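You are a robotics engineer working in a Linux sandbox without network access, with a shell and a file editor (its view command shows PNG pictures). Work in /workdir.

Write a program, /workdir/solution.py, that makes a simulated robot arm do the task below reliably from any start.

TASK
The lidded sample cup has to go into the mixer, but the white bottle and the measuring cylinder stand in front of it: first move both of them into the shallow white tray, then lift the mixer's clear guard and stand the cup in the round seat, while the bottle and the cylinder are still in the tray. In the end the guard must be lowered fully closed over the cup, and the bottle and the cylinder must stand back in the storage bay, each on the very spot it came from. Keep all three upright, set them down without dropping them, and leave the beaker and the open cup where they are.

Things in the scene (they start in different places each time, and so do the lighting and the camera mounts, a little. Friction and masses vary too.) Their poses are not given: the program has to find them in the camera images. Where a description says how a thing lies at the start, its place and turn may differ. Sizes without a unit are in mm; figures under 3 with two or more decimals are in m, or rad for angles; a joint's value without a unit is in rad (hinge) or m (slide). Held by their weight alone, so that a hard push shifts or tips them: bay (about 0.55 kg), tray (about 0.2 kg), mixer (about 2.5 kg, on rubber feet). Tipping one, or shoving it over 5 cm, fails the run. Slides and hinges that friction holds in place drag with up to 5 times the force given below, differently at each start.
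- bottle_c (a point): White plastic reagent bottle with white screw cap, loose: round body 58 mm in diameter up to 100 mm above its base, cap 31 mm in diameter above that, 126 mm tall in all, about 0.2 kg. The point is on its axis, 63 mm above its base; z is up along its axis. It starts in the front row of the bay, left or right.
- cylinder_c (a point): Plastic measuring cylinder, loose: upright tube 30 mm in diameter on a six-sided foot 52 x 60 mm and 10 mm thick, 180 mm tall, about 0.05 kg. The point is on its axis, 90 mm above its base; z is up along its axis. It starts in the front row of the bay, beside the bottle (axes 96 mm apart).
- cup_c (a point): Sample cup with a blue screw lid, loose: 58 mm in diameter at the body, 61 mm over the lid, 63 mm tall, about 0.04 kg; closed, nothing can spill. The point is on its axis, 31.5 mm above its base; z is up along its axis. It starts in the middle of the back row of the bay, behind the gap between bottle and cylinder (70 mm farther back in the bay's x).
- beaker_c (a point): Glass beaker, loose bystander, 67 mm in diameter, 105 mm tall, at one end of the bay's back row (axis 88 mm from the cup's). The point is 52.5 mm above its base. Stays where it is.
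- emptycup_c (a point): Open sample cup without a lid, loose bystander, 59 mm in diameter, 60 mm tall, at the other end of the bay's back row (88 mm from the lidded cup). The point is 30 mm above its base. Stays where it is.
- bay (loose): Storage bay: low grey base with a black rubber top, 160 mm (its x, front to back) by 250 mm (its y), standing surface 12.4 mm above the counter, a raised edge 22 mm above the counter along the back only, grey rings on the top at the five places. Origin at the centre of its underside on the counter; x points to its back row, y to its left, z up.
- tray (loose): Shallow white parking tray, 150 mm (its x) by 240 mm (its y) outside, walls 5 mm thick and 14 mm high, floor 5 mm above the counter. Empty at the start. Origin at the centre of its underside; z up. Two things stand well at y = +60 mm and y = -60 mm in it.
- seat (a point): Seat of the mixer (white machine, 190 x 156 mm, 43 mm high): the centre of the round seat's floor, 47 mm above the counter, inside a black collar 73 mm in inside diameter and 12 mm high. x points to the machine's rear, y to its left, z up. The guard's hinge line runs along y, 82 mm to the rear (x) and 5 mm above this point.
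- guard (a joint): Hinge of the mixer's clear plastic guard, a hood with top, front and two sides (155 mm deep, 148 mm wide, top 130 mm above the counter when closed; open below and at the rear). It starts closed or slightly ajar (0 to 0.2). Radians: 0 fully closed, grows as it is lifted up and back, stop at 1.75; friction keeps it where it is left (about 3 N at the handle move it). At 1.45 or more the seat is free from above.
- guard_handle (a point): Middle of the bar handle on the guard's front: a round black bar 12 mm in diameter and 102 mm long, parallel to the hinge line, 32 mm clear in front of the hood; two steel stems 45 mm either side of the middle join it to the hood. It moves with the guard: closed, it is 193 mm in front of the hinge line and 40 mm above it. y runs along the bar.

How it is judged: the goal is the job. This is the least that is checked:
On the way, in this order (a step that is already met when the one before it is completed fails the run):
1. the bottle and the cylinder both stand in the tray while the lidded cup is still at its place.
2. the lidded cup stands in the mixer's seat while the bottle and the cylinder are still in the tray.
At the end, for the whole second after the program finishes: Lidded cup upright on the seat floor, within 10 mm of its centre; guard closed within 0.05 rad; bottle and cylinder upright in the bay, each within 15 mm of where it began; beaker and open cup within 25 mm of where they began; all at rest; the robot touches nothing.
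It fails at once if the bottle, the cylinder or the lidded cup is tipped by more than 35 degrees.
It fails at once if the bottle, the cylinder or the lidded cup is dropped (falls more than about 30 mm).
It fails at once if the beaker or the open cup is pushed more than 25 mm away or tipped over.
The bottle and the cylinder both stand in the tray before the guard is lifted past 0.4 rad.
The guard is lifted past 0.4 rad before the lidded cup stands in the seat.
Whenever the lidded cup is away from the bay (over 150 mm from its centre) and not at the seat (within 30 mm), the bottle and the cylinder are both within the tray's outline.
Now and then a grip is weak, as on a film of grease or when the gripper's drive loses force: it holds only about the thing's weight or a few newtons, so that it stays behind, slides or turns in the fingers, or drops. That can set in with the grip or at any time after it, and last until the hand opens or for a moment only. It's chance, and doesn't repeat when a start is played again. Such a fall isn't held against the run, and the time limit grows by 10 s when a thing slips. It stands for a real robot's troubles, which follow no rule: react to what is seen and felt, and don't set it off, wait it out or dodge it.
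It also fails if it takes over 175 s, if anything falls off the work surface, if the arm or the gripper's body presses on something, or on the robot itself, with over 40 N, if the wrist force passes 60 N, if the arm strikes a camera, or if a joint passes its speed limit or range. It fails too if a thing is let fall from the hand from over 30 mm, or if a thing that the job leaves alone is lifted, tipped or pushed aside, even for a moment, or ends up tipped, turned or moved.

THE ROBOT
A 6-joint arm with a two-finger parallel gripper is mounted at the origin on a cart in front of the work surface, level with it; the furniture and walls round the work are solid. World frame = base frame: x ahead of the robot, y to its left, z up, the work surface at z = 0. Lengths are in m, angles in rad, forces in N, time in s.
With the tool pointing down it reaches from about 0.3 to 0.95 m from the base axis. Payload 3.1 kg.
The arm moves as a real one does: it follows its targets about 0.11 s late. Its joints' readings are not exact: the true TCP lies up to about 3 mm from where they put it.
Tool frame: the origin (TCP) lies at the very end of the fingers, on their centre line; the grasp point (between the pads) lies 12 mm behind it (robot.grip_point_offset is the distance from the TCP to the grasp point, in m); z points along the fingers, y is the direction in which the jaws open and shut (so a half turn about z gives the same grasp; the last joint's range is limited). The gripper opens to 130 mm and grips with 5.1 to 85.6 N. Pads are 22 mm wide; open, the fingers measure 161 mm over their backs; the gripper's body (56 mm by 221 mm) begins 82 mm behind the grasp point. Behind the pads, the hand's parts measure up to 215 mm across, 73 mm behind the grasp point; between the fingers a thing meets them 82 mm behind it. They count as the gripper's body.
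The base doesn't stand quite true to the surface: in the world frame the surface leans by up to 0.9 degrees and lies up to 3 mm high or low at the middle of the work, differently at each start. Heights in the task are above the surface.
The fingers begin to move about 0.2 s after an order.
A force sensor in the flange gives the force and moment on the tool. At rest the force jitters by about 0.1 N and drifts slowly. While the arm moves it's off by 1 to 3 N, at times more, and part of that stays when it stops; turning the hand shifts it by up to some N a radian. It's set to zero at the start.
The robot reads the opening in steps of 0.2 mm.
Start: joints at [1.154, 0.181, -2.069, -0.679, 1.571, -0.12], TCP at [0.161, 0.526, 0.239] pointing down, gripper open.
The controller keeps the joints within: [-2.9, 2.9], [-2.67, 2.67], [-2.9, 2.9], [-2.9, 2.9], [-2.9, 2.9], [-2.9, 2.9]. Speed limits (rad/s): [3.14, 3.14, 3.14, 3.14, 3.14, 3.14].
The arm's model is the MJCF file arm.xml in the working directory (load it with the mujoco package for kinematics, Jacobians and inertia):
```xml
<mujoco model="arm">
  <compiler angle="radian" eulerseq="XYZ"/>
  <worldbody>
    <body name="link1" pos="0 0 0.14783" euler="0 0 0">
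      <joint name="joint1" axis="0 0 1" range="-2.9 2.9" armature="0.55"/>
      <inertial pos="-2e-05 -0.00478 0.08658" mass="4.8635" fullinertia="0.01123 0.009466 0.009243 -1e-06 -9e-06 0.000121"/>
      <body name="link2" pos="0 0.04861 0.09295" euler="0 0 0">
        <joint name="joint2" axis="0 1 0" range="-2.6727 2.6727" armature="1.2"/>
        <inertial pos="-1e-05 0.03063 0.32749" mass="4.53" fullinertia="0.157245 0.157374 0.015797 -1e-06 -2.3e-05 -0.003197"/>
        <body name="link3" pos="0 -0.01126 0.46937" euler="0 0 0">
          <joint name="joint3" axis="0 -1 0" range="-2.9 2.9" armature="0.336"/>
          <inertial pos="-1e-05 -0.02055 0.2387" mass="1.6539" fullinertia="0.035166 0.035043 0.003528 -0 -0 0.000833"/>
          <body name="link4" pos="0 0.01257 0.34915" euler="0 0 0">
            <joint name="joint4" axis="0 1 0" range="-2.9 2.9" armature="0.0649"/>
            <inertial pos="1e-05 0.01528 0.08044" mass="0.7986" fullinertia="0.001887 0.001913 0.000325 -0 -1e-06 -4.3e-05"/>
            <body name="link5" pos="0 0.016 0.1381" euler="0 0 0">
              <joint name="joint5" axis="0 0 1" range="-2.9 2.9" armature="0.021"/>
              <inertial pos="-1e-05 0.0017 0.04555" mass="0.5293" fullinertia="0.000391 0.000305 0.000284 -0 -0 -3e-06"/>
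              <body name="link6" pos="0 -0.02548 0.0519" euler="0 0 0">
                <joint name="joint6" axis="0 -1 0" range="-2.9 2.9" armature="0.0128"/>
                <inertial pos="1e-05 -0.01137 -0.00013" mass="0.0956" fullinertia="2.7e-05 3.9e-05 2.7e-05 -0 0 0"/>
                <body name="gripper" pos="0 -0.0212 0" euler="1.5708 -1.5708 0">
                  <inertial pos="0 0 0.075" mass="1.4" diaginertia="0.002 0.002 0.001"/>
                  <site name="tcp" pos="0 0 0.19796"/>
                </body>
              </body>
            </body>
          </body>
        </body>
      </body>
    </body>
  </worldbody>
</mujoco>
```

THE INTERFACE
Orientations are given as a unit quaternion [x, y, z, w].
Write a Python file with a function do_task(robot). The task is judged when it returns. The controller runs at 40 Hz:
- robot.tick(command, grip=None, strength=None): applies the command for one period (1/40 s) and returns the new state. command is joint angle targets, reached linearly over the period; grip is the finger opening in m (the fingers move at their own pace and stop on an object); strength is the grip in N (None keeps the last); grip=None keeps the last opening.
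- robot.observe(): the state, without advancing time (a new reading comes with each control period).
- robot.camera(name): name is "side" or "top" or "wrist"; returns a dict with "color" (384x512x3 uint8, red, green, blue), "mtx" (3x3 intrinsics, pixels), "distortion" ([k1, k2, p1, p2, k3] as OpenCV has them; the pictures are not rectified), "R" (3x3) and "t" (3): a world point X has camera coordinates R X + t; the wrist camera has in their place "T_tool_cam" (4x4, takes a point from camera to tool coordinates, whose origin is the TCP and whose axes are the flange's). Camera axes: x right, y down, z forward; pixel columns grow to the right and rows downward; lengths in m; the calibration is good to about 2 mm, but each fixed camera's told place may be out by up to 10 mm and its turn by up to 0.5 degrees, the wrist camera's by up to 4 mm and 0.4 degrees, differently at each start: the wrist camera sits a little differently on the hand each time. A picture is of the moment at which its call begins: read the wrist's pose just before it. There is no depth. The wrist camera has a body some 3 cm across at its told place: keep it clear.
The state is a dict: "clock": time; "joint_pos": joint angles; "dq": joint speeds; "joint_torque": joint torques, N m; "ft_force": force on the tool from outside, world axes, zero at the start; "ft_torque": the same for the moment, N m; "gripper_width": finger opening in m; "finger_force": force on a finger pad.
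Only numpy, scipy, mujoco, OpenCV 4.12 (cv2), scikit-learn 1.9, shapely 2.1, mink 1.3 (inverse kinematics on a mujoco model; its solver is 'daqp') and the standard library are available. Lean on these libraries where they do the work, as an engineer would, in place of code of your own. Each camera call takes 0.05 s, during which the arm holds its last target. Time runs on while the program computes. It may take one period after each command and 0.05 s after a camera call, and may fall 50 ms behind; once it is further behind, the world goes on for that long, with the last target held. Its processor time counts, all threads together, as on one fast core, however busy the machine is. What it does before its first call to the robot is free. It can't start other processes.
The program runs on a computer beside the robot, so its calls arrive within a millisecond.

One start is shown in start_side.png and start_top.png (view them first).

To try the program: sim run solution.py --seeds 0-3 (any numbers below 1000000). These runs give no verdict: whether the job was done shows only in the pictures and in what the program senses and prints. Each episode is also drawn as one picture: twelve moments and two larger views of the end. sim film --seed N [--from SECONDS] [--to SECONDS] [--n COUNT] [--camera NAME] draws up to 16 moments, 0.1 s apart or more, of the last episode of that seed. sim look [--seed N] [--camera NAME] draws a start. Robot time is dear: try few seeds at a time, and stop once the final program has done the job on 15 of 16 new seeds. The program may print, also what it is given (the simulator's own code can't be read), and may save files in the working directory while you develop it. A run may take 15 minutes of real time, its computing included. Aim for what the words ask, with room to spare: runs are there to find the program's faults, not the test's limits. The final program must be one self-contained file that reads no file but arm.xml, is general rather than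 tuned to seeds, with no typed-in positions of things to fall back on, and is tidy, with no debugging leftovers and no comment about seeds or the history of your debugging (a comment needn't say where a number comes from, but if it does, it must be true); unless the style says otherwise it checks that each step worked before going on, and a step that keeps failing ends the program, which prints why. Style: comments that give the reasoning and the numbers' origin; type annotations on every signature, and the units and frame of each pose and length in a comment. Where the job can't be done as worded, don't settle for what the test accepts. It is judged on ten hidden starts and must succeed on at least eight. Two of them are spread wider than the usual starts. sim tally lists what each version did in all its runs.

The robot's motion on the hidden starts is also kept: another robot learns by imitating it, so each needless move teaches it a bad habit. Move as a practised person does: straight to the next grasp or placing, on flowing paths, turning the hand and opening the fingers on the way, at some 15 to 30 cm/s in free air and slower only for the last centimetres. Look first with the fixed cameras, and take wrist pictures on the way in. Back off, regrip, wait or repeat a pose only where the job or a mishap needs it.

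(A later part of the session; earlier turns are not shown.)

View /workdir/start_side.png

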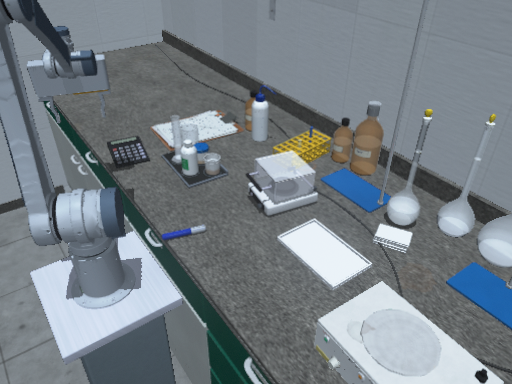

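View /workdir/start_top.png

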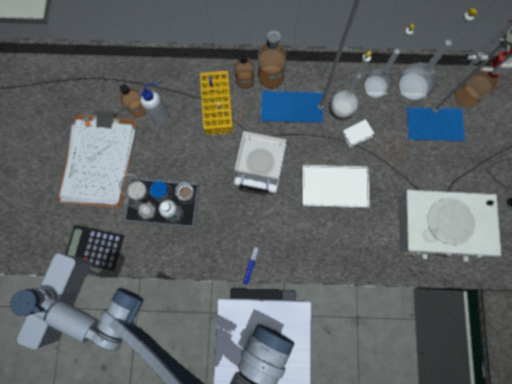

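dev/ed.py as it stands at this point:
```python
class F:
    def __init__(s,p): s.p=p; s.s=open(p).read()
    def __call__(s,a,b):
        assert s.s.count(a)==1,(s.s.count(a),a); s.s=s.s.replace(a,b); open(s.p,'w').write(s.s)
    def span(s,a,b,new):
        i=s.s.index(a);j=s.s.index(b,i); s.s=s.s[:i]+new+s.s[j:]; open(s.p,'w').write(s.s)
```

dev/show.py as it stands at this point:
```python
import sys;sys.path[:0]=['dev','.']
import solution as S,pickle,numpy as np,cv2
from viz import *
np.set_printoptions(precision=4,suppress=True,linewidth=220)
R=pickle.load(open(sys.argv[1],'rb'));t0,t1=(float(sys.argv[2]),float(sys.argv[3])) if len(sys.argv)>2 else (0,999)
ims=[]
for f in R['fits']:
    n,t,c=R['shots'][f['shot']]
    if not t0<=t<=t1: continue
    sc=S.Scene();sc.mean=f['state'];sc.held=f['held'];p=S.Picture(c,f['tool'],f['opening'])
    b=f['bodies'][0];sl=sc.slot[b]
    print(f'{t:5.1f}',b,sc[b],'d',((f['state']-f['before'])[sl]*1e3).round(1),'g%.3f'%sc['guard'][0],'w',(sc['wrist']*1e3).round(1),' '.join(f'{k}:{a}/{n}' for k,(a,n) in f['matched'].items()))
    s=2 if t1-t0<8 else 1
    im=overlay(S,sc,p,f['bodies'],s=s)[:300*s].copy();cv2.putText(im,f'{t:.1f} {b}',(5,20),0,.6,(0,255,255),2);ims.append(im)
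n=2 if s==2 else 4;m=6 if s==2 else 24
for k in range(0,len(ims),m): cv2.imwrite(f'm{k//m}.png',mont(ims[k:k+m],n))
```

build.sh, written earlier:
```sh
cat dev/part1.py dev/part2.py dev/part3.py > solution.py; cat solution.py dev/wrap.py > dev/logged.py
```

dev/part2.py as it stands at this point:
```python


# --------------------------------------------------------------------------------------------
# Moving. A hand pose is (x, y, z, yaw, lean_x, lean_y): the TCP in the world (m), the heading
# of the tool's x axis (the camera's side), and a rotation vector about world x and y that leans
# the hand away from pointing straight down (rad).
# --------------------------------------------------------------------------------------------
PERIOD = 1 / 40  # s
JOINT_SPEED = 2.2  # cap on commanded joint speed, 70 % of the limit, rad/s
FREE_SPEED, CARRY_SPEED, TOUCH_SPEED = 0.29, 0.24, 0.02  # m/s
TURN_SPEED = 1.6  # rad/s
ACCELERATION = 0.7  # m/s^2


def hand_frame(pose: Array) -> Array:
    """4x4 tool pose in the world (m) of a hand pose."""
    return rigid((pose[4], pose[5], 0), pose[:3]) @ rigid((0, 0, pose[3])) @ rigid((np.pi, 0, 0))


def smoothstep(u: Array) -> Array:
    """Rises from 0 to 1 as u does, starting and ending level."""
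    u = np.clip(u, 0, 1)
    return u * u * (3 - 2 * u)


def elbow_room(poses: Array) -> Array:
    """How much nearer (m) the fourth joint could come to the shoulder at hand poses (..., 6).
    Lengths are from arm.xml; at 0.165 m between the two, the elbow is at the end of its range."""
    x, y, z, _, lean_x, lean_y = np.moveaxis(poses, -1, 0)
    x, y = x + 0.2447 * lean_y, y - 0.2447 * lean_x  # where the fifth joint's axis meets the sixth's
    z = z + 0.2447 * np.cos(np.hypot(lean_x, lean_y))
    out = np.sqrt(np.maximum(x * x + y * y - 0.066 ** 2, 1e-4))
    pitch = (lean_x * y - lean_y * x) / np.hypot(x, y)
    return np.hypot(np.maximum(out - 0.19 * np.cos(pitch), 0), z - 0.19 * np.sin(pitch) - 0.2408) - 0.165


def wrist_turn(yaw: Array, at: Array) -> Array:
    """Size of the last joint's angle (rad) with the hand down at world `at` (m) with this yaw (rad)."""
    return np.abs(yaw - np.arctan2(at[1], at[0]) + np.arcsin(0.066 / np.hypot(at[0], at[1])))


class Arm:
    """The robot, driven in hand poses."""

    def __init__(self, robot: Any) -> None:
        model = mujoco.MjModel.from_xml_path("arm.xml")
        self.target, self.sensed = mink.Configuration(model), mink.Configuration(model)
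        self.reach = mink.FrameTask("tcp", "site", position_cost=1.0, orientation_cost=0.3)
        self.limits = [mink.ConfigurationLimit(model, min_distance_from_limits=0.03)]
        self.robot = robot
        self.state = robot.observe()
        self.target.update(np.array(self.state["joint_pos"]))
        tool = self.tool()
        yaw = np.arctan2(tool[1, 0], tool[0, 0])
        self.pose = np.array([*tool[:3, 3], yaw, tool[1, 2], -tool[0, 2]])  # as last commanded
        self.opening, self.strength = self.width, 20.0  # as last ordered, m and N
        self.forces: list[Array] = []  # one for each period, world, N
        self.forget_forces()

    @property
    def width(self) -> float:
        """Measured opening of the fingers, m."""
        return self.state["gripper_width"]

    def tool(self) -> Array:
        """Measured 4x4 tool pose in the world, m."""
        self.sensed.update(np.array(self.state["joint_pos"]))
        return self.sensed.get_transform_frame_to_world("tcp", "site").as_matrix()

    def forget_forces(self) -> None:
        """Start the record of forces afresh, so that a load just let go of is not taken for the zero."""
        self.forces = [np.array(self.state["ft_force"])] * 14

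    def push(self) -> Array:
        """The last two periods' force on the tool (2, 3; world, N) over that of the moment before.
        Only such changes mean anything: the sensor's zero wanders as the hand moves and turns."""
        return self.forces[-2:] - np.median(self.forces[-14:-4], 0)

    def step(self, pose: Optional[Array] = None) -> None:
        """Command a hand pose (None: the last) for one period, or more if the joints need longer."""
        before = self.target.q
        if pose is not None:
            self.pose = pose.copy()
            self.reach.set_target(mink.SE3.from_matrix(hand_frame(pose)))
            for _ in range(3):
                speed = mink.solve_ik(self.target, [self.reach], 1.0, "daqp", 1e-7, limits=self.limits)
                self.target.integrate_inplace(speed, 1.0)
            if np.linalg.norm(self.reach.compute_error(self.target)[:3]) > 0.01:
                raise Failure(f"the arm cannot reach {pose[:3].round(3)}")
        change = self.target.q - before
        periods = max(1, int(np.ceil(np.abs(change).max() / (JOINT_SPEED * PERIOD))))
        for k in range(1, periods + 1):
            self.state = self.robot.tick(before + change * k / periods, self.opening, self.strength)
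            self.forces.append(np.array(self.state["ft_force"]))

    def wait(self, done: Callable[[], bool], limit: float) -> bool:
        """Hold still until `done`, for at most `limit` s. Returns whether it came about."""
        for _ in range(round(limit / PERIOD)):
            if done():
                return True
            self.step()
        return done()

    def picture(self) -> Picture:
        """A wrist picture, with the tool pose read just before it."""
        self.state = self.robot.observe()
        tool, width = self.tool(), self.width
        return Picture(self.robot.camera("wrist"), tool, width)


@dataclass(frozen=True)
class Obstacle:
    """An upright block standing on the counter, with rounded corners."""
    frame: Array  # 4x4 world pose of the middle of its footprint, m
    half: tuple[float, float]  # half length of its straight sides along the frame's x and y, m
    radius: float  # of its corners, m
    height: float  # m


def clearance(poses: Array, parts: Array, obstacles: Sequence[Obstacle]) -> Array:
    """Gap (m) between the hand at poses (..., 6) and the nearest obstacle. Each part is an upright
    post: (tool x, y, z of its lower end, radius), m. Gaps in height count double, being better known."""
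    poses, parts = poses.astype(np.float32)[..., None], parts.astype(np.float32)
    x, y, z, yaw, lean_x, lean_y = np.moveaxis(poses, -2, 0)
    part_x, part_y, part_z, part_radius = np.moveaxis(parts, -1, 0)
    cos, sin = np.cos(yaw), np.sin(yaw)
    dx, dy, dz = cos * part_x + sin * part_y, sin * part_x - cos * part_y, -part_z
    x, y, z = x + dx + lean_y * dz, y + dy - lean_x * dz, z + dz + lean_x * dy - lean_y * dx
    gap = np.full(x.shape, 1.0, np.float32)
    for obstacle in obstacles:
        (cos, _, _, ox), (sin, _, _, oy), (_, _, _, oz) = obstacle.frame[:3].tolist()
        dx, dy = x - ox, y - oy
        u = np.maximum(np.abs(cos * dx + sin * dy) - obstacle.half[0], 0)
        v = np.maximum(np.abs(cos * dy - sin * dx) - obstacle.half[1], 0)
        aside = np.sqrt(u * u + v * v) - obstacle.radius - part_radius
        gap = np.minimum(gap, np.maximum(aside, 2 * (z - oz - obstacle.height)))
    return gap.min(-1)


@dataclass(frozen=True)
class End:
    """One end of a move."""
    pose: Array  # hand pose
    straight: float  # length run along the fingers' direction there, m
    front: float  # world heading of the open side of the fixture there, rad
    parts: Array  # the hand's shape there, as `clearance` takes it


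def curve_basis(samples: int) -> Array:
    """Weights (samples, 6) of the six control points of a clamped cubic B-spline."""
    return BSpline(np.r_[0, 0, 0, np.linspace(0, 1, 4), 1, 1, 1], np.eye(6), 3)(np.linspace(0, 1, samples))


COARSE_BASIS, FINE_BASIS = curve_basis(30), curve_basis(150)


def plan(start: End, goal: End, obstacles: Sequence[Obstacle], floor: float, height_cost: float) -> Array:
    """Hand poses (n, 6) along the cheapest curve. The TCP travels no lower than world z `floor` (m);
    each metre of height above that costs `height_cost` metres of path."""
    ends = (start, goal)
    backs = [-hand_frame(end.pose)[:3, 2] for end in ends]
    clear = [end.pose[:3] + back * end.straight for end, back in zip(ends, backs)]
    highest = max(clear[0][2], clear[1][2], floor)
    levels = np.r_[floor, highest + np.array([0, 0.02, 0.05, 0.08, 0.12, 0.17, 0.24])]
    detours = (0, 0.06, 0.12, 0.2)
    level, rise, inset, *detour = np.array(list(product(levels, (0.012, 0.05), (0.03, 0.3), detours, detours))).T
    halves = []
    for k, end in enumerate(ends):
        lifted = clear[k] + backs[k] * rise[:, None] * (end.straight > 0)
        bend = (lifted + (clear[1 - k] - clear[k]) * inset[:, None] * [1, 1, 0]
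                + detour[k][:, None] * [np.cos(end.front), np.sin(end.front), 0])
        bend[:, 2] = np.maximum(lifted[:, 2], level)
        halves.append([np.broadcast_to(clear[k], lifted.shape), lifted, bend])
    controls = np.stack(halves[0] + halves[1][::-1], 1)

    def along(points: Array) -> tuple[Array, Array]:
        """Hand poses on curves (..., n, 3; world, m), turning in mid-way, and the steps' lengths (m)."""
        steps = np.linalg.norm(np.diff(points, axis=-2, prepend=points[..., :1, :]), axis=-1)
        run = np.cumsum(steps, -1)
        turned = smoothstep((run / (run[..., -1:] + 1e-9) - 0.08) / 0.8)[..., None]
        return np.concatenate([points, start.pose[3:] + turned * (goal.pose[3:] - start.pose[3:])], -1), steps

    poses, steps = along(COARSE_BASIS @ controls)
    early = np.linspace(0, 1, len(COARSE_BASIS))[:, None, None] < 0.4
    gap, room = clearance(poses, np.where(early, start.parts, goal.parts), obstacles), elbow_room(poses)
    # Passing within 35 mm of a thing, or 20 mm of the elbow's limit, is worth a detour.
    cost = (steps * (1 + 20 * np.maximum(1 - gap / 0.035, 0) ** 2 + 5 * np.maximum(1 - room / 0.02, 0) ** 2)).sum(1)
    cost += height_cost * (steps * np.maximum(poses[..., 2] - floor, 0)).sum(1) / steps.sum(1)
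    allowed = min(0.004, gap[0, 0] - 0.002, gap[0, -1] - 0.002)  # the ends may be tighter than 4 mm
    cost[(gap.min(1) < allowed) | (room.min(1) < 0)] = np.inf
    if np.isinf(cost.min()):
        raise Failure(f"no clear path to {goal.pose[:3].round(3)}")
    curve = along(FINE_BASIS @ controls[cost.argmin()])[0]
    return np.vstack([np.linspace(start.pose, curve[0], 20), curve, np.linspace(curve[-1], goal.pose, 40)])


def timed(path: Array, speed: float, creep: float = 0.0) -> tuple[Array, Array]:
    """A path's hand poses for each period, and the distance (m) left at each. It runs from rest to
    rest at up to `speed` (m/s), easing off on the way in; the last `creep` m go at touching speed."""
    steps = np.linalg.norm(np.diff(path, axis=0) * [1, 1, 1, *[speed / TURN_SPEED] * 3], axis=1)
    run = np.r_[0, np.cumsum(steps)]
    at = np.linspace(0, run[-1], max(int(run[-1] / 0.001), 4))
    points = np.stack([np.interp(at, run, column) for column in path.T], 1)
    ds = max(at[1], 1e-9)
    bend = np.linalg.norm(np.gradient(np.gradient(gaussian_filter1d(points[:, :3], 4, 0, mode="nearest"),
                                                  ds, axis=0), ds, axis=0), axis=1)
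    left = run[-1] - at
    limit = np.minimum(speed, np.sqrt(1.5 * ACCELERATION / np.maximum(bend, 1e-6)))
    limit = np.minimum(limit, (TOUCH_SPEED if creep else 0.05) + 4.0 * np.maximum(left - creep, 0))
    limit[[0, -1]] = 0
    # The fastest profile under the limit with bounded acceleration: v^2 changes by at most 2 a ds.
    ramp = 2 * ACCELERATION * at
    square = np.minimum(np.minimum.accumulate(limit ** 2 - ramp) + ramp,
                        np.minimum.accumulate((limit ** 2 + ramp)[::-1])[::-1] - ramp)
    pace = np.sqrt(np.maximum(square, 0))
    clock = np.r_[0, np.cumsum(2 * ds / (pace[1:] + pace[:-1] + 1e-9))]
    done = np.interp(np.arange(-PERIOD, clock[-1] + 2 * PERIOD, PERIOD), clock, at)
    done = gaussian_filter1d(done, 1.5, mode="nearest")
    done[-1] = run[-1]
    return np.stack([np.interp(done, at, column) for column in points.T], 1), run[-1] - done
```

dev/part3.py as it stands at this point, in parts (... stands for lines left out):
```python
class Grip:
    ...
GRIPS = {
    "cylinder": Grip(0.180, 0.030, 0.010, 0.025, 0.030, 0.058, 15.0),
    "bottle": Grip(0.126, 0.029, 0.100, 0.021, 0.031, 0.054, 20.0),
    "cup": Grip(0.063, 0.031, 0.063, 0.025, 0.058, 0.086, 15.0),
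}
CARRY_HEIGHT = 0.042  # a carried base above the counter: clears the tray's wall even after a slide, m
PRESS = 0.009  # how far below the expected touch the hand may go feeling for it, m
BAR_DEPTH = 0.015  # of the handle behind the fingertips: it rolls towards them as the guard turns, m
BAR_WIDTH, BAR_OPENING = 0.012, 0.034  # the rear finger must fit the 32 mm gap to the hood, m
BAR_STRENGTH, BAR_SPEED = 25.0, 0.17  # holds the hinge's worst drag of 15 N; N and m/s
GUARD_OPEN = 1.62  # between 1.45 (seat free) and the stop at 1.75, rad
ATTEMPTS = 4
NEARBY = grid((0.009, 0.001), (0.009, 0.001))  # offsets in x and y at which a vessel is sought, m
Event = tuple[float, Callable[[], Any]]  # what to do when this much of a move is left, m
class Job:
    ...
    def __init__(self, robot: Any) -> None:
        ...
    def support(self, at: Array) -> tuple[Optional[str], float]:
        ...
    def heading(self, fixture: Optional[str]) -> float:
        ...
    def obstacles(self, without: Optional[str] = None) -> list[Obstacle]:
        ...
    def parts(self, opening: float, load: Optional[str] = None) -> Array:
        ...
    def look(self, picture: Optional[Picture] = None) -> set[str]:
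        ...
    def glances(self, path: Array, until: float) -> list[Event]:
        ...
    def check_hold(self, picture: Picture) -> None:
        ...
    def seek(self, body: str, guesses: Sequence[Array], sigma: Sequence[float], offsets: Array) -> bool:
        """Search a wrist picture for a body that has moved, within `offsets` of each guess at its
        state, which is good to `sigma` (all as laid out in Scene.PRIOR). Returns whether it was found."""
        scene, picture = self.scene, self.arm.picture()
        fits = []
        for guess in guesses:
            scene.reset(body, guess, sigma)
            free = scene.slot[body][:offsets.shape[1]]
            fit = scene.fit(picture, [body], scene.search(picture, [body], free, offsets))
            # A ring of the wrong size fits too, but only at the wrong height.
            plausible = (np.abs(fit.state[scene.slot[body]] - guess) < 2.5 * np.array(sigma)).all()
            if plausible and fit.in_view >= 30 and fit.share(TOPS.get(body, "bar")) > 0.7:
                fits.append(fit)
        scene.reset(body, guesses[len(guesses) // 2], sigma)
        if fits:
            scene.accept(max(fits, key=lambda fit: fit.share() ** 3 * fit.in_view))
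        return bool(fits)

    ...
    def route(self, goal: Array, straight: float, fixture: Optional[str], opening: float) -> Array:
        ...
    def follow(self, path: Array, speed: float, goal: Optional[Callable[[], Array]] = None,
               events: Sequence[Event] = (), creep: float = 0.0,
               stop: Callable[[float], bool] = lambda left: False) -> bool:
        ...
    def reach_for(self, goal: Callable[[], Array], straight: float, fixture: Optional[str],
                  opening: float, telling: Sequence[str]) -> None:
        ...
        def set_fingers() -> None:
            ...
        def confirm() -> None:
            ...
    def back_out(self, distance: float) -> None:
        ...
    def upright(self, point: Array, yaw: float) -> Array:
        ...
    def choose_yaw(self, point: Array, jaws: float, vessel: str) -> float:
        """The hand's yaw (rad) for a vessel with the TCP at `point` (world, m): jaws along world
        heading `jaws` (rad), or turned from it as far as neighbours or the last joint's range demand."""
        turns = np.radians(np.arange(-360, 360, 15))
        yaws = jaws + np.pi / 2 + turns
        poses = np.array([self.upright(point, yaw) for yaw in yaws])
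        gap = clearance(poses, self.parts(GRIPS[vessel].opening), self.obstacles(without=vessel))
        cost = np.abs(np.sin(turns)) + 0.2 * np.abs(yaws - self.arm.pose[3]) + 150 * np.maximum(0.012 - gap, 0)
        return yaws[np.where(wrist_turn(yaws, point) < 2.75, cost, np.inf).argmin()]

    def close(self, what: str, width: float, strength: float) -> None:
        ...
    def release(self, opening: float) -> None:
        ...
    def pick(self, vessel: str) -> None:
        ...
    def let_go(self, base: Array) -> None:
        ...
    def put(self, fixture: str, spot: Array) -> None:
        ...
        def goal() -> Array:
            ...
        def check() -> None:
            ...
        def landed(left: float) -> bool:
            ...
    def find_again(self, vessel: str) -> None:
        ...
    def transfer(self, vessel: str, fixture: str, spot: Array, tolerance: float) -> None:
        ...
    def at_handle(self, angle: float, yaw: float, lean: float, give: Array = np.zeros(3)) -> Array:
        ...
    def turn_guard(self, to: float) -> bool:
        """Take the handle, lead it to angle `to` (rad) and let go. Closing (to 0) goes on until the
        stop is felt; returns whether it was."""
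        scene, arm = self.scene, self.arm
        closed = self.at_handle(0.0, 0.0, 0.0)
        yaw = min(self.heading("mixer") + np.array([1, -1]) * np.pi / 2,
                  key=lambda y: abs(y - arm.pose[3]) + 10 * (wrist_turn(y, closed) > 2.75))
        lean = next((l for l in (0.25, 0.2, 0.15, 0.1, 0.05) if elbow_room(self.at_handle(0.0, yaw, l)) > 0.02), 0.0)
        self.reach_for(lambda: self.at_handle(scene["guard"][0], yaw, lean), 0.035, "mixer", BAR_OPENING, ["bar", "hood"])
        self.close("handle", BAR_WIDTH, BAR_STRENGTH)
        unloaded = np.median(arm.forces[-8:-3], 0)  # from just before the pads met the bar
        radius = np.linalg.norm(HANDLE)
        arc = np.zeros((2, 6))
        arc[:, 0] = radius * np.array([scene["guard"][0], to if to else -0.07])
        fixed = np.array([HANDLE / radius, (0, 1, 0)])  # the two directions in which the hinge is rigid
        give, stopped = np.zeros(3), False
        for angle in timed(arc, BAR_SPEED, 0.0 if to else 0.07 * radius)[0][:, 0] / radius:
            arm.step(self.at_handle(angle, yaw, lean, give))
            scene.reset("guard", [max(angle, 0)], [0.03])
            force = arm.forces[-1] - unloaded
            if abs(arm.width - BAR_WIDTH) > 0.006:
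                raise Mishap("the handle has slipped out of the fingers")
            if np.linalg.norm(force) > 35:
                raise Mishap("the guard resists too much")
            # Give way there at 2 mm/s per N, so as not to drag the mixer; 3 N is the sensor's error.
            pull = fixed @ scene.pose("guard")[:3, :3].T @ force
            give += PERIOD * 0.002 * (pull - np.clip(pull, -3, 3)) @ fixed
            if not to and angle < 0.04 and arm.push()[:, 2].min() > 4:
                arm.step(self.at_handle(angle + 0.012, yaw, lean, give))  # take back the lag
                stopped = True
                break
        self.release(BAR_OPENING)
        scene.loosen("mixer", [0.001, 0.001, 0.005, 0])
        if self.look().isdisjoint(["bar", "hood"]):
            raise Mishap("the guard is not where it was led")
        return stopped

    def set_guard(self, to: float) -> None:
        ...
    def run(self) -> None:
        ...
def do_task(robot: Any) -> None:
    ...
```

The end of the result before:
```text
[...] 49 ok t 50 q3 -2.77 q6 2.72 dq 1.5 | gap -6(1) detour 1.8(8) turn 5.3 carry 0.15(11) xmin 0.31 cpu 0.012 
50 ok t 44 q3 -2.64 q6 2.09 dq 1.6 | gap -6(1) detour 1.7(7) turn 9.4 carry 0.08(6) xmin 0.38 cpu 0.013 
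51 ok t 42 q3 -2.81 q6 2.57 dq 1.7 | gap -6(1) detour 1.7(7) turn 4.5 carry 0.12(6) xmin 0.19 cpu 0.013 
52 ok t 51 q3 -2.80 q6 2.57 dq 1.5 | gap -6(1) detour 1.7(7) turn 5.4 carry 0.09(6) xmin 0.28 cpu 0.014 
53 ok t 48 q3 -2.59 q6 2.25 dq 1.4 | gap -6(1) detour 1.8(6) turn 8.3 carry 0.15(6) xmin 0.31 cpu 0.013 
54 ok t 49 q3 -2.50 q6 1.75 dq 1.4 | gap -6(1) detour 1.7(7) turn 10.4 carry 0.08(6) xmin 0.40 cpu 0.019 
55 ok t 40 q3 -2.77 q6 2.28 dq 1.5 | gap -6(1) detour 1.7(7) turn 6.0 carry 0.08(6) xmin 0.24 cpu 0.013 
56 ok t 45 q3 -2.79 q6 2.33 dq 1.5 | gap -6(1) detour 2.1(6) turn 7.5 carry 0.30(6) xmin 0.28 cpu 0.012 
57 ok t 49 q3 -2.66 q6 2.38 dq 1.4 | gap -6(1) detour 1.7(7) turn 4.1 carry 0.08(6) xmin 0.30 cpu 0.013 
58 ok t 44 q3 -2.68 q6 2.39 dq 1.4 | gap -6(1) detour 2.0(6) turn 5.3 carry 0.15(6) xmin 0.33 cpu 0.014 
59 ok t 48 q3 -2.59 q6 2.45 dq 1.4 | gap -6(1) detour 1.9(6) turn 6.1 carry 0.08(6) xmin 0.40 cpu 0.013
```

```bash
cd /workdir; python - <<'E'
import sys;sys.path.insert(0,'dev')
from ed import F
r=F('dev/part2.py')
r.span("    # Passing within 35 mm","    if np.isinf",'''    # It is worth a detour not to pass within 35 mm of a thing or 20 mm of the elbow's limit, and
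    # not to swing out over the counter's edge, where a slip would end on the floor.
    edge = np.minimum(0.3, poses[:, [0, -1], 0].min())
    risk = (20 * np.maximum(1 - gap / 0.035, 0) ** 2 + 5 * np.maximum(1 - room / 0.02, 0) ** 2
            + 40 * np.maximum(edge - poses[..., 0], 0))
    height = (steps * np.maximum(poses[..., 2] - floor, 0)).sum(1) / steps.sum(1)
    cost = (steps * (1 + risk)).sum(1) + height_cost * height
    run = np.cumsum(steps, 1)
    for spare, least in ((gap, 0.006), (room, 0.0)):
        # The ends are given and may be tighter, but the curve must draw away from what is near there.
        near_ends = np.minimum(spare[:, :1] + 0.1 * run, spare[:, -1:] + 0.1 * (run[:, -1:] - run)) - 0.004
        cost[(spare < np.minimum(least, near_ends)).any(1)] = np.inf
''')
E
sh dev/build.sh; sed -i 's/c=p\[20:-40\]/c=p[35:-55]/' dev/mock.py
for i in 0 1 2 3; do OMP_NUM_THREADS=1 python dev/mock.py $((i*30)) $((i*30+30)) 1.35 > /tmp/m$i.txt 2>&1 & done; wait; cat /tmp/m?.txt | grep -v " ok "; cat /tmp/m?.txt | awk '{print $13,$19,$21}' | sort -n | head -12;  cat /tmp/m?.txt | awk '{print $19}' | sort -n | tail -12
cat > dev/inject.py <<'E'

# ---- fault injection: (index of grip, delay s, duration s) ----
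_tick=_R.tick
_I=dict(n=-1,t=None,w=None,was=False)
def _t(s,c,grip=None,strength=None):
    on=grip==0
    if on and not _I['was']: _I['n']+=1;_I['t']=s.st['clock'];_I['w']=None
    _I['was']=on
    for n,delay,dur in FAULTS:
        if on and n==_I['n'] and delay<=s.st['clock']-_I['t']<delay+dur:
            if _I['w'] is None: _I['w']=s.st['gripper_width']+.002; print('inject',n,round(s.st['clock'],2))
            grip=_I['w']
    return _tick(s,c,grip,strength)
_R.tick=_t
E
mv data/run* data/old
(cat dev/logged.py; echo "FAULTS=[(0,.4,.6),(2,1.0,.15),(4,1.0,.5)]"; cat dev/inject.py) > dev/fault.py; sim run dev/fault.py --seeds 70
```

```text
65 the arm cannot reach [ 0.304 -0.076  0.158] t 25 q3 -2.77 q6 2.87 dq 1.4 | gap 17(6) detour 2.0(3) turn 3.8 carry 0.20(1) xmin 0.30 cpu 0.013 {'bay': [0.44, -0.32, 0.54], 'tray': [0.62, -0.03, -0.25], 'mixer': [0.41, 0.22, -0.11]}
-2.77 gap detour
2(8) 0.08(6) 0.25
5(10) 0.08(6) 0.30
5(10) 0.08(6) 0.30
5(10) 0.08(6) 0.31
5(10) 0.08(6) 0.33
5(10) 0.09(6) 0.29
5(4) 0.08(6) 0.27
6(10) 0.08(6) 0.30
6(10) 0.08(6) 0.32
6(10) 0.08(6) 0.37
6(10) 0.20(1) 0.25
0.19(6)
0.19(6)
0.19(6)
0.19(6)
0.19(6)
0.20(1)
0.20(1)
0.20(1)
0.20(1)
0.27(1)
0.27(1)
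0.30(6)
seed 70: ran (19.59 s, 0.42 s of it while the program computed)
  peaks (forces smoothed over 0.04 s; joint_speed as a share of its limit): {'wrist_N': 8.1, 'joint_speed': 0.38}
  printed:
    inject 0 3.04
    the cylinder has slipped out of the fingers
    inject 2 13.88
    the bottle has slipped out of the fingers
    the cap is not seen where it was expected
    given up: the bottle is not to be seen standing; it may have fallen over
    data/run_35c8_15432.pkl
seed 70 drawn, picture: /workdir/pics/film_15_70.png
1 run
```

```bash
cd /workdir; python dev/show.py data/run_35c8_15432.pkl 13 30 | cut -c1-160; python - <<E
import pickle,cv2,numpy as np
S=pickle.load(open(f'data/run_35c8_15432.pkl','rb'))['shots'];ims=[]
for n,t,c in S[3:]:
    im=c['color'][:300,:,::-1].copy();cv2.putText(im,f'{t:.1f}',(5,20),0,.6,(0,255,255),2);ims.append(im)
while len(ims)%4: ims.append(0*ims[0])
cv2.imwrite('m1.png',np.vstack([np.hstack(ims[i:i+4]) for i in range(0,len(ims),4)]))
E
sim film --seed 70 --from 13.8 --to 15.3 --camera wrist
```

View /workdir/m1.png

```text
 13.2 bottle [0.0008 0.0001 0.1048] d [ 0.3  0.1 -0.8] g0.026 w [ 0.9 -3.4  2.   2.9 -0.4  1.4] cap:60/61
 15.4 bottle [0.4157 0.0666 0.0017] d [-18.7 -18.2   1.7] g0.026 w [ 1.  -3.4  2.1  2.9 -0.4  1.3] flank:12/50 cap:20/30
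 15.4 bottle [0.4302 0.1045 0.0004] d [ -4.1 -20.4   0.4] g0.026 w [ 1.  -3.4  2.1  2.9 -0.4  1.3] flank:5/64 cap:33/64
 15.4 bottle [0.4321 0.1661 0.0011] d [-2.3  1.2  1.1] g0.026 w [ 0.9 -3.4  2.   2.9 -0.4  1.4] flank:5/64 cap:42/64
 15.4 bottle [0.4482 0.0648 0.0014] d [-26.1 -20.1   1.4] g0.026 w [ 1.1 -3.2  2.1  2.9 -0.4  1.3] flank:5/53 cap:30/41
 15.4 bottle [0.4823 0.1057 0.0023] d [  7.9 -19.1   2.3] g0.026 w [ 0.9 -3.5  2.   2.9 -0.4  1.3] flank:5/64 cap:37/64
 15.4 bottle [0.4642 0.1728 0.0117] d [-10.2   7.9  -0.7] g0.026 w [ 1.  -3.4  2.   2.9 -0.3  1.4] flank:5/64 cap:32/64
 15.4 bottle [ 0.5271  0.085  -0.0017] d [12.8  0.1 -1.7] g0.026 w [ 0.9 -3.5  2.   2.9 -0.4  1.4] flank:3/53 cap:17/27
 15.4 bottle [ 0.5338  0.1077 -0.0032] d [ 19.4 -17.1  -3.2] g0.026 w [ 0.7 -3.4  2.   2.9 -0.4  1.4] flank:19/57 cap:23/53
 15.4 bottle [0.536  0.1395 0.0108] d [ 21.6 -25.3  -1.6] g0.026 w [ 1.  -3.5  2.   2.9 -0.4  1.3] flank:7/64 cap:38/64
 16.2 bay [0.5268 0.2617 0.2569 0.0001] d [ 0.2 -0.4  2.9  0.1] g0.026 w [ 0.1 -3.1  0.4  2.8 -0.3  1.5] rubber:17/17
 16.2 tray [ 0.6152 -0.046  -0.197  -0.0002] d [ 0.1 -0.  -0.4  0.1] g0.026 w [ 0.2 -2.9  0.5  2.7 -0.4  1.4] tray:27/27
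 16.2 bottle [0.4469 0.0628 0.    ] d [-1.5 -1.6 -1.3] g0.026 w [-0.5 -4.4 -0.1  2.9 -0.9  1.4] flank:10/64 cap:31/64
 17.0 bottle [ 0.3871  0.0146 -0.0008] d [-21.2  -9.8  -0.8] g0.026 w [ 0.3 -2.9  0.6  2.7 -0.4  1.4] flank:11/51 cap:7/13
 17.0 bottle [0.4046 0.0713 0.0013] d [-3.8  6.9  1.3] g0.026 w [ 0.1 -3.   0.5  2.7 -0.4  1.5] flank:6/64 cap:36/64
 17.0 bottle [ 0.4106  0.1221 -0.0018] d [ 2.3 17.7 -1.8] g0.026 w [ 0.  -2.8  0.6  2.7 -0.4  1.5] flank:5/64 cap:13/64
 17.0 bottle [ 0.4263  0.0001 -0.0015] d [-22.  -24.3  -1.5] g0.026 w [ 0.2 -2.8  0.6  2.7 -0.4  1.4] flank:8/64 cap:33/64
 17.0 bottle [ 0.4241  0.0826 -0.0058] d [-24.3  18.1  -5.8] g0.027 w [ 0.2 -2.8  0.6  2.7 -0.4  1.4] flank:3/64 cap:30/64
 17.0 bottle [ 0.4246  0.0839 -0.0018] d [-23.7 -20.5  -1.8] g0.027 w [ 0.2 -2.7  0.7  2.7 -0.4  1.4] flank:2/64 cap:27/64
 17.0 bottle [ 0.5061  0.002  -0.0006] d [ 17.7 -22.4  -0.6] g0.026 w [ 0.2 -3.   0.5  2.7 -0.4  1.4] flank:13/47 cap:9/16
 17.0 bottle [ 0.5131  0.0561 -0.0013] d [24.7 -8.4 -1.3] g0.026 w [ 0.2 -3.1  0.5  2.8 -0.4  1.4] flank:13/64 cap:36/64
 17.0 bottle [0.5085 0.1141 0.0006] d [20.2  9.7  0.6] g0.026 w [ 0.1 -3.   0.5  2.7 -0.4  1.5] flank:4/64 cap:41/64
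 17.5 bottle [0.3883 0.0112 0.0002] d [-20.1 -13.2   0.2] g0.026 w [ 0.2 -2.8  0.6  2.7 -0.4  1.4] flank:3/51 cap:7/16
 17.5 bottle [0.4041 0.0711 0.0018] d [-4.2  6.7  1.8] g0.026 w [ 0.1 -2.9  0.6  2.7 -0.4  1.5] flank:4/64 cap:40/64
 17.5 bottle [ 0.4119  0.122  -0.0001] d [ 3.5 17.6 -0.1] g0.027 w [ 0.  -2.9  0.5  2.7 -0.4  1.5] flank:5/64 cap:10/64
 17.5 bottle [0.4659 0.0115 0.0001] d [ 17.6 -12.9   0.1] g0.026 w [ 0.2 -3.   0.5  2.7 -0.4  1.4] flank:3/55 cap:40/64
 17.5 bottle [ 0.4243  0.0829 -0.0039] d [-24.   18.5  -3.9] g0.027 w [ 0.1 -2.8  0.6  2.7 -0.4  1.4] flank:4/64 cap:33/64
 17.5 bottle [ 0.4249  0.0839 -0.0012] d [-23.5 -20.6  -1.2] g0.027 w [ 0.2 -2.8  0.6  2.7 -0.4  1.4] flank:2/64 cap:24/64
 17.5 bottle [0.5065 0.0011 0.0005] d [ 18.2 -23.3   0.5] g0.026 w [ 0.2 -3.   0.5  2.7 -0.4  1.4] flank:15/48 cap:11/19
 17.5 bottle [ 0.5131  0.0557 -0.0006] d [24.8 -8.8 -0.6] g0.026 w [ 0.2 -3.1  0.5  2.8 -0.4  1.4] flank:12/64 cap:40/64
 17.5 bottle [0.5089 0.1006 0.0005] d [20.6 -3.8  0.5] g0.026 w [ 0.3 -3.1  0.5  2.8 -0.4  1.4] flank:11/64 cap:28/64
 17.9 bottle [0.3873 0.0128 0.0007] d [-21.  -11.7   0.7] g0.026 w [ 0.2 -2.7  0.6  2.7 -0.4  1.4] flank:5/51 cap:6/13
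 17.9 bottle [0.4046 0.0699 0.0009] d [-3.7  5.5  0.9] g0.027 w [ 0.2 -3.   0.5  2.8 -0.4  1.5] flank:7/64 cap:30/64
 17.9 bottle [ 0.4117  0.1219 -0.0005] d [ 3.4 17.5 -0.5] g0.027 w [ 0.  -2.9  0.5  2.7 -0.4  1.5] flank:4/64 cap:12/64
 17.9 bottle [ 0.4262 -0.0011 -0.0013] d [-22.1 -25.5  -1.3] g0.026 w [ 0.3 -2.7  0.6  2.7 -0.4  1.4] flank:8/64 cap:35/64
 17.9 bottle [ 0.4215  0.0783 -0.0053] d [-26.8  13.9  -5.3] g0.026 w [ 0.5 -2.7  0.7  2.7 -0.3  1.4] flank:7/64 cap:39/64
 17.9 bottle [ 0.4251  0.0825 -0.0031] d [-23.3 -21.9  -3.1] g0.027 w [ 0.2 -2.7  0.6  2.7 -0.4  1.4] flank:4/64 cap:27/64
 17.9 bottle [0.5064 0.0009 0.0001] d [ 18.1 -23.5   0.1] g0.026 w [ 0.2 -3.   0.5  2.7 -0.4  1.4] flank:12/47 cap:9/15
 17.9 bottle [ 0.5135  0.0551 -0.0019] d [25.2 -9.3 -1.9] g0.026 w [ 0.2 -3.   0.5  2.7 -0.4  1.4] flank:13/64 cap:38/64
 17.9 bottle [0.5086 0.1004 0.002 ] d [20.2 -4.   2. ] g0.026 w [ 0.3 -3.   0.5  2.7 -0.4  1.4] flank:12/64 cap:29/64
picture: /workdir/pics/part_0_70.png
```

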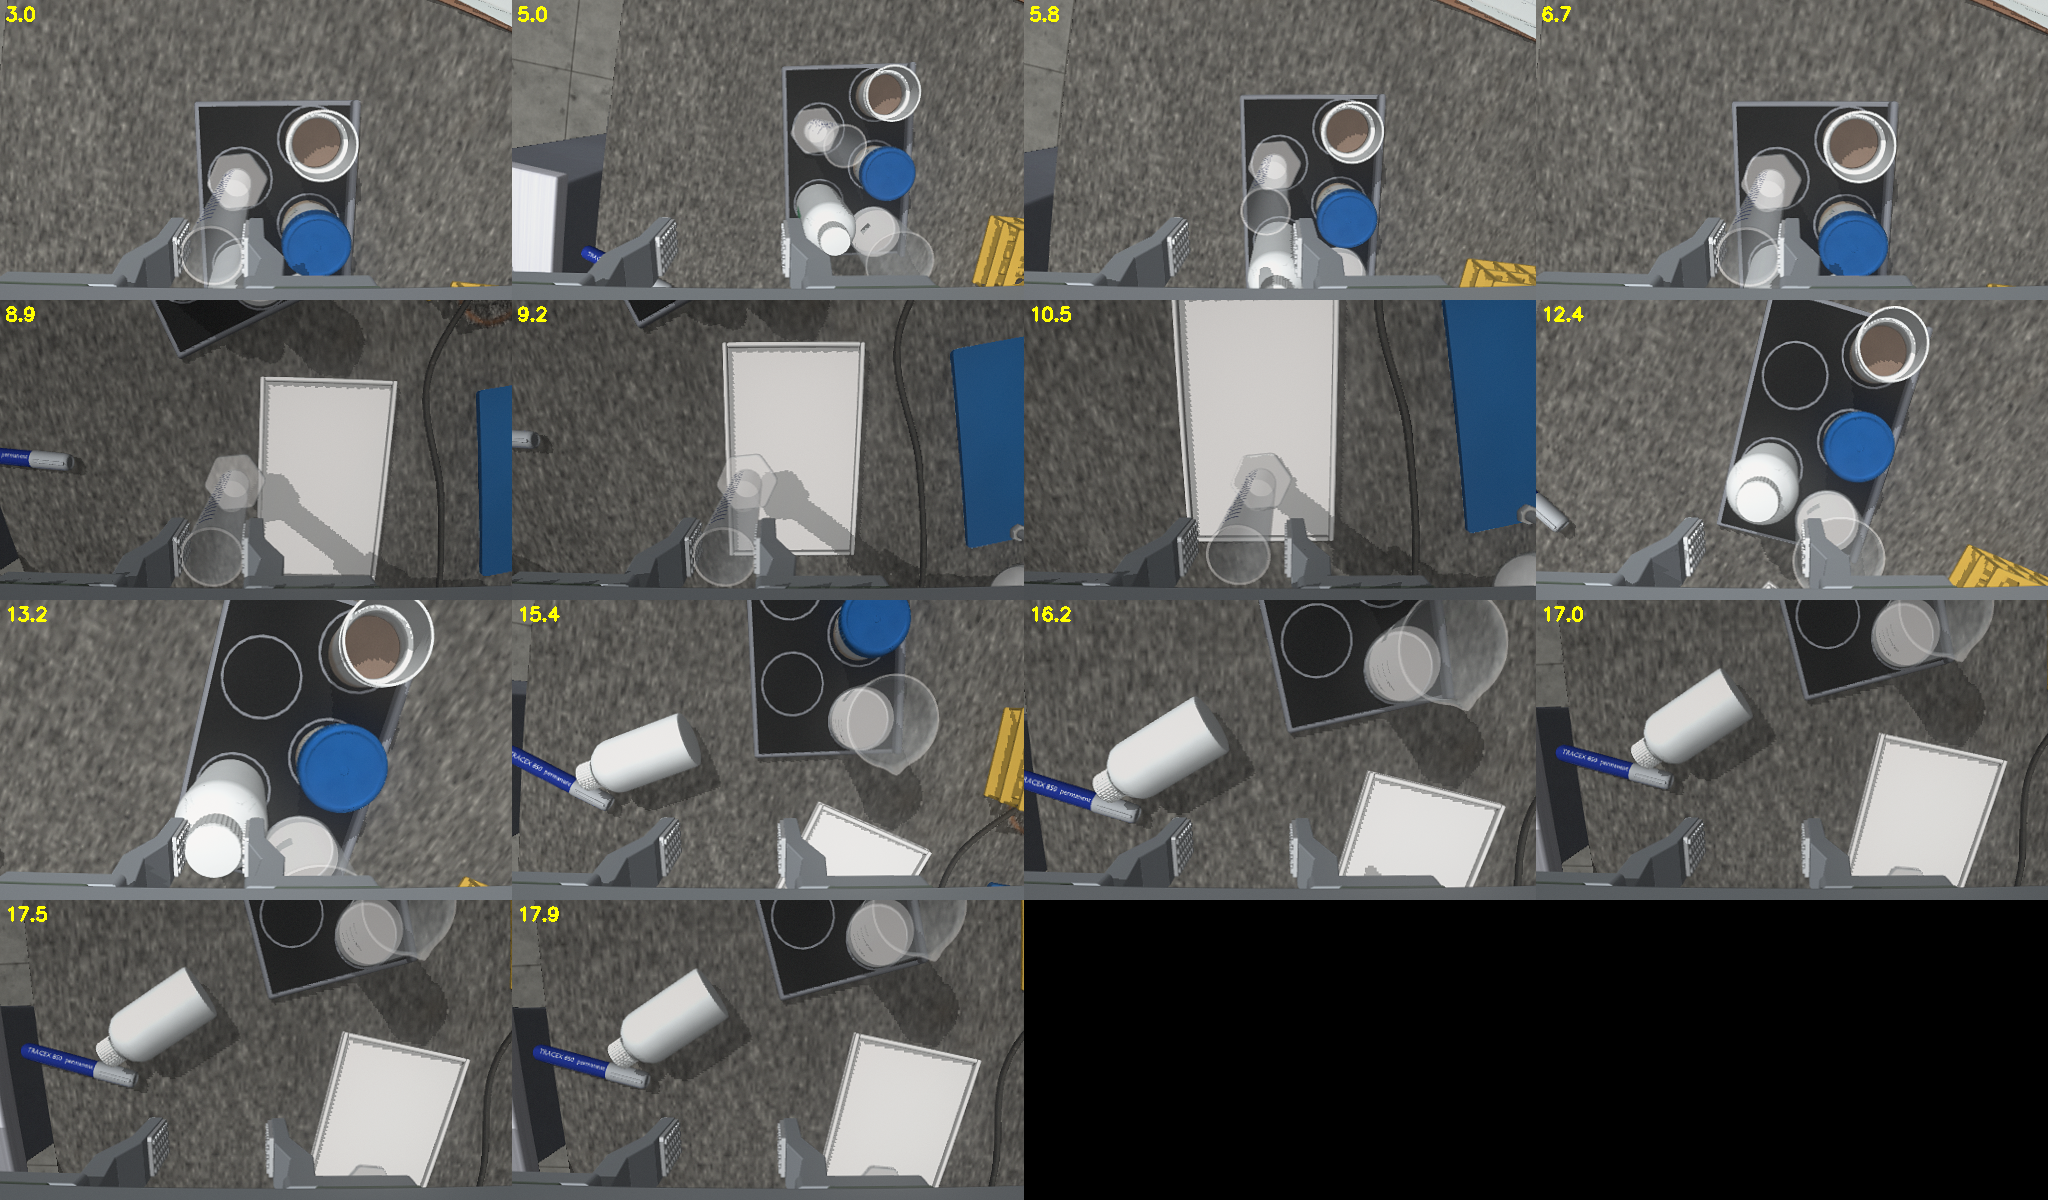

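```bash
cd /workdir; python - <<'E'
import sys;sys.path.insert(0,'dev')
from ed import F
r=F('dev/part3.py')
r('''            if plausible and fit.in_view >= 30 and fit.share(TOPS.get(body, "bar")) > 0.7:''','''            if plausible and fit.in_view >= 30 and fit.share() > 0.6 and fit.share(TOPS.get(body, "bar")) > 0.7:''')
r("np.where(wrist_turn(yaws, point) < 2.75","np.where(np.abs(yaws - bearing(point)) < WRIST_RANGE")
r("(wrist_turn(y, closed) > 2.75)","(abs(y - bearing(closed)) > WRIST_RANGE)")
r=F('dev/part2.py')
r.span("def wrist_turn","class Arm",'''def bearing(at: Array) -> Array:
    """The yaw (rad) at which the last joint is at zero with the hand down at world `at` (..., 2+; m)."""
    x, y = at[..., 0], at[..., 1]
    return np.arctan2(y, x) - np.arcsin(0.066 / np.maximum(np.hypot(x, y), 0.066))


''')
r("TURN_SPEED = 1.6  # rad/s\n","TURN_SPEED = 1.6  # rad/s\nWRIST_RANGE = 2.72  # how far the last joint may be turned at a grasp, of its 2.9 rad\n")
r('''        return np.concatenate([points, start.pose[3:] + turned * (goal.pose[3:] - start.pose[3:])], -1), steps
''','''        poses = np.concatenate([points, start.pose[3:] + turned * (goal.pose[3:] - start.pose[3:])], -1)
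        poses[..., 3] = np.clip(poses[..., 3], bearing(points) - 2.83, bearing(points) + 2.83)
        return poses, steps
''')
E
sh dev/build.sh; python dev/mock.py 65 66 1.35
(cat dev/logged.py; echo "FAULTS=[(0,1.9,.15),(2,1.2,.05),(3,.4,.7),(5,.4,.6),(7,2.2,.6)]"; cat dev/inject.py) > dev/fault.py; sim run dev/fault.py --seeds 3
```

```text
65 ok t 48 q3 -2.79 q6 2.83 dq 1.6 | gap 11(8) detour 2.0(3) turn 7.1 carry 0.20(1) xmin 0.28 cpu 0.018 
seed 3: ran (54.02 s, 0.22 s of it while the program computed)
  peaks (forces smoothed over 0.04 s; joint_speed as a share of its limit): {'wrist_N': 18.26, 'joint_speed': 0.53}
  printed:
    inject 0 4.12
    the cylinder has slipped out of the fingers
    inject 2 15.67
    the bottle has slid 14 mm in the fingers
    inject 3 21.42
    inject 5 33.82
    the guard is not where it was led
    inject 7 49.39
    the cylinder has slipped out of the fingers
    given up: the cylinder is not to be seen standing; it may have fallen over
    data/run_a18c_15517.pkl
seed 3 drawn, picture: /workdir/pics/film_16_3.png
1 run
```

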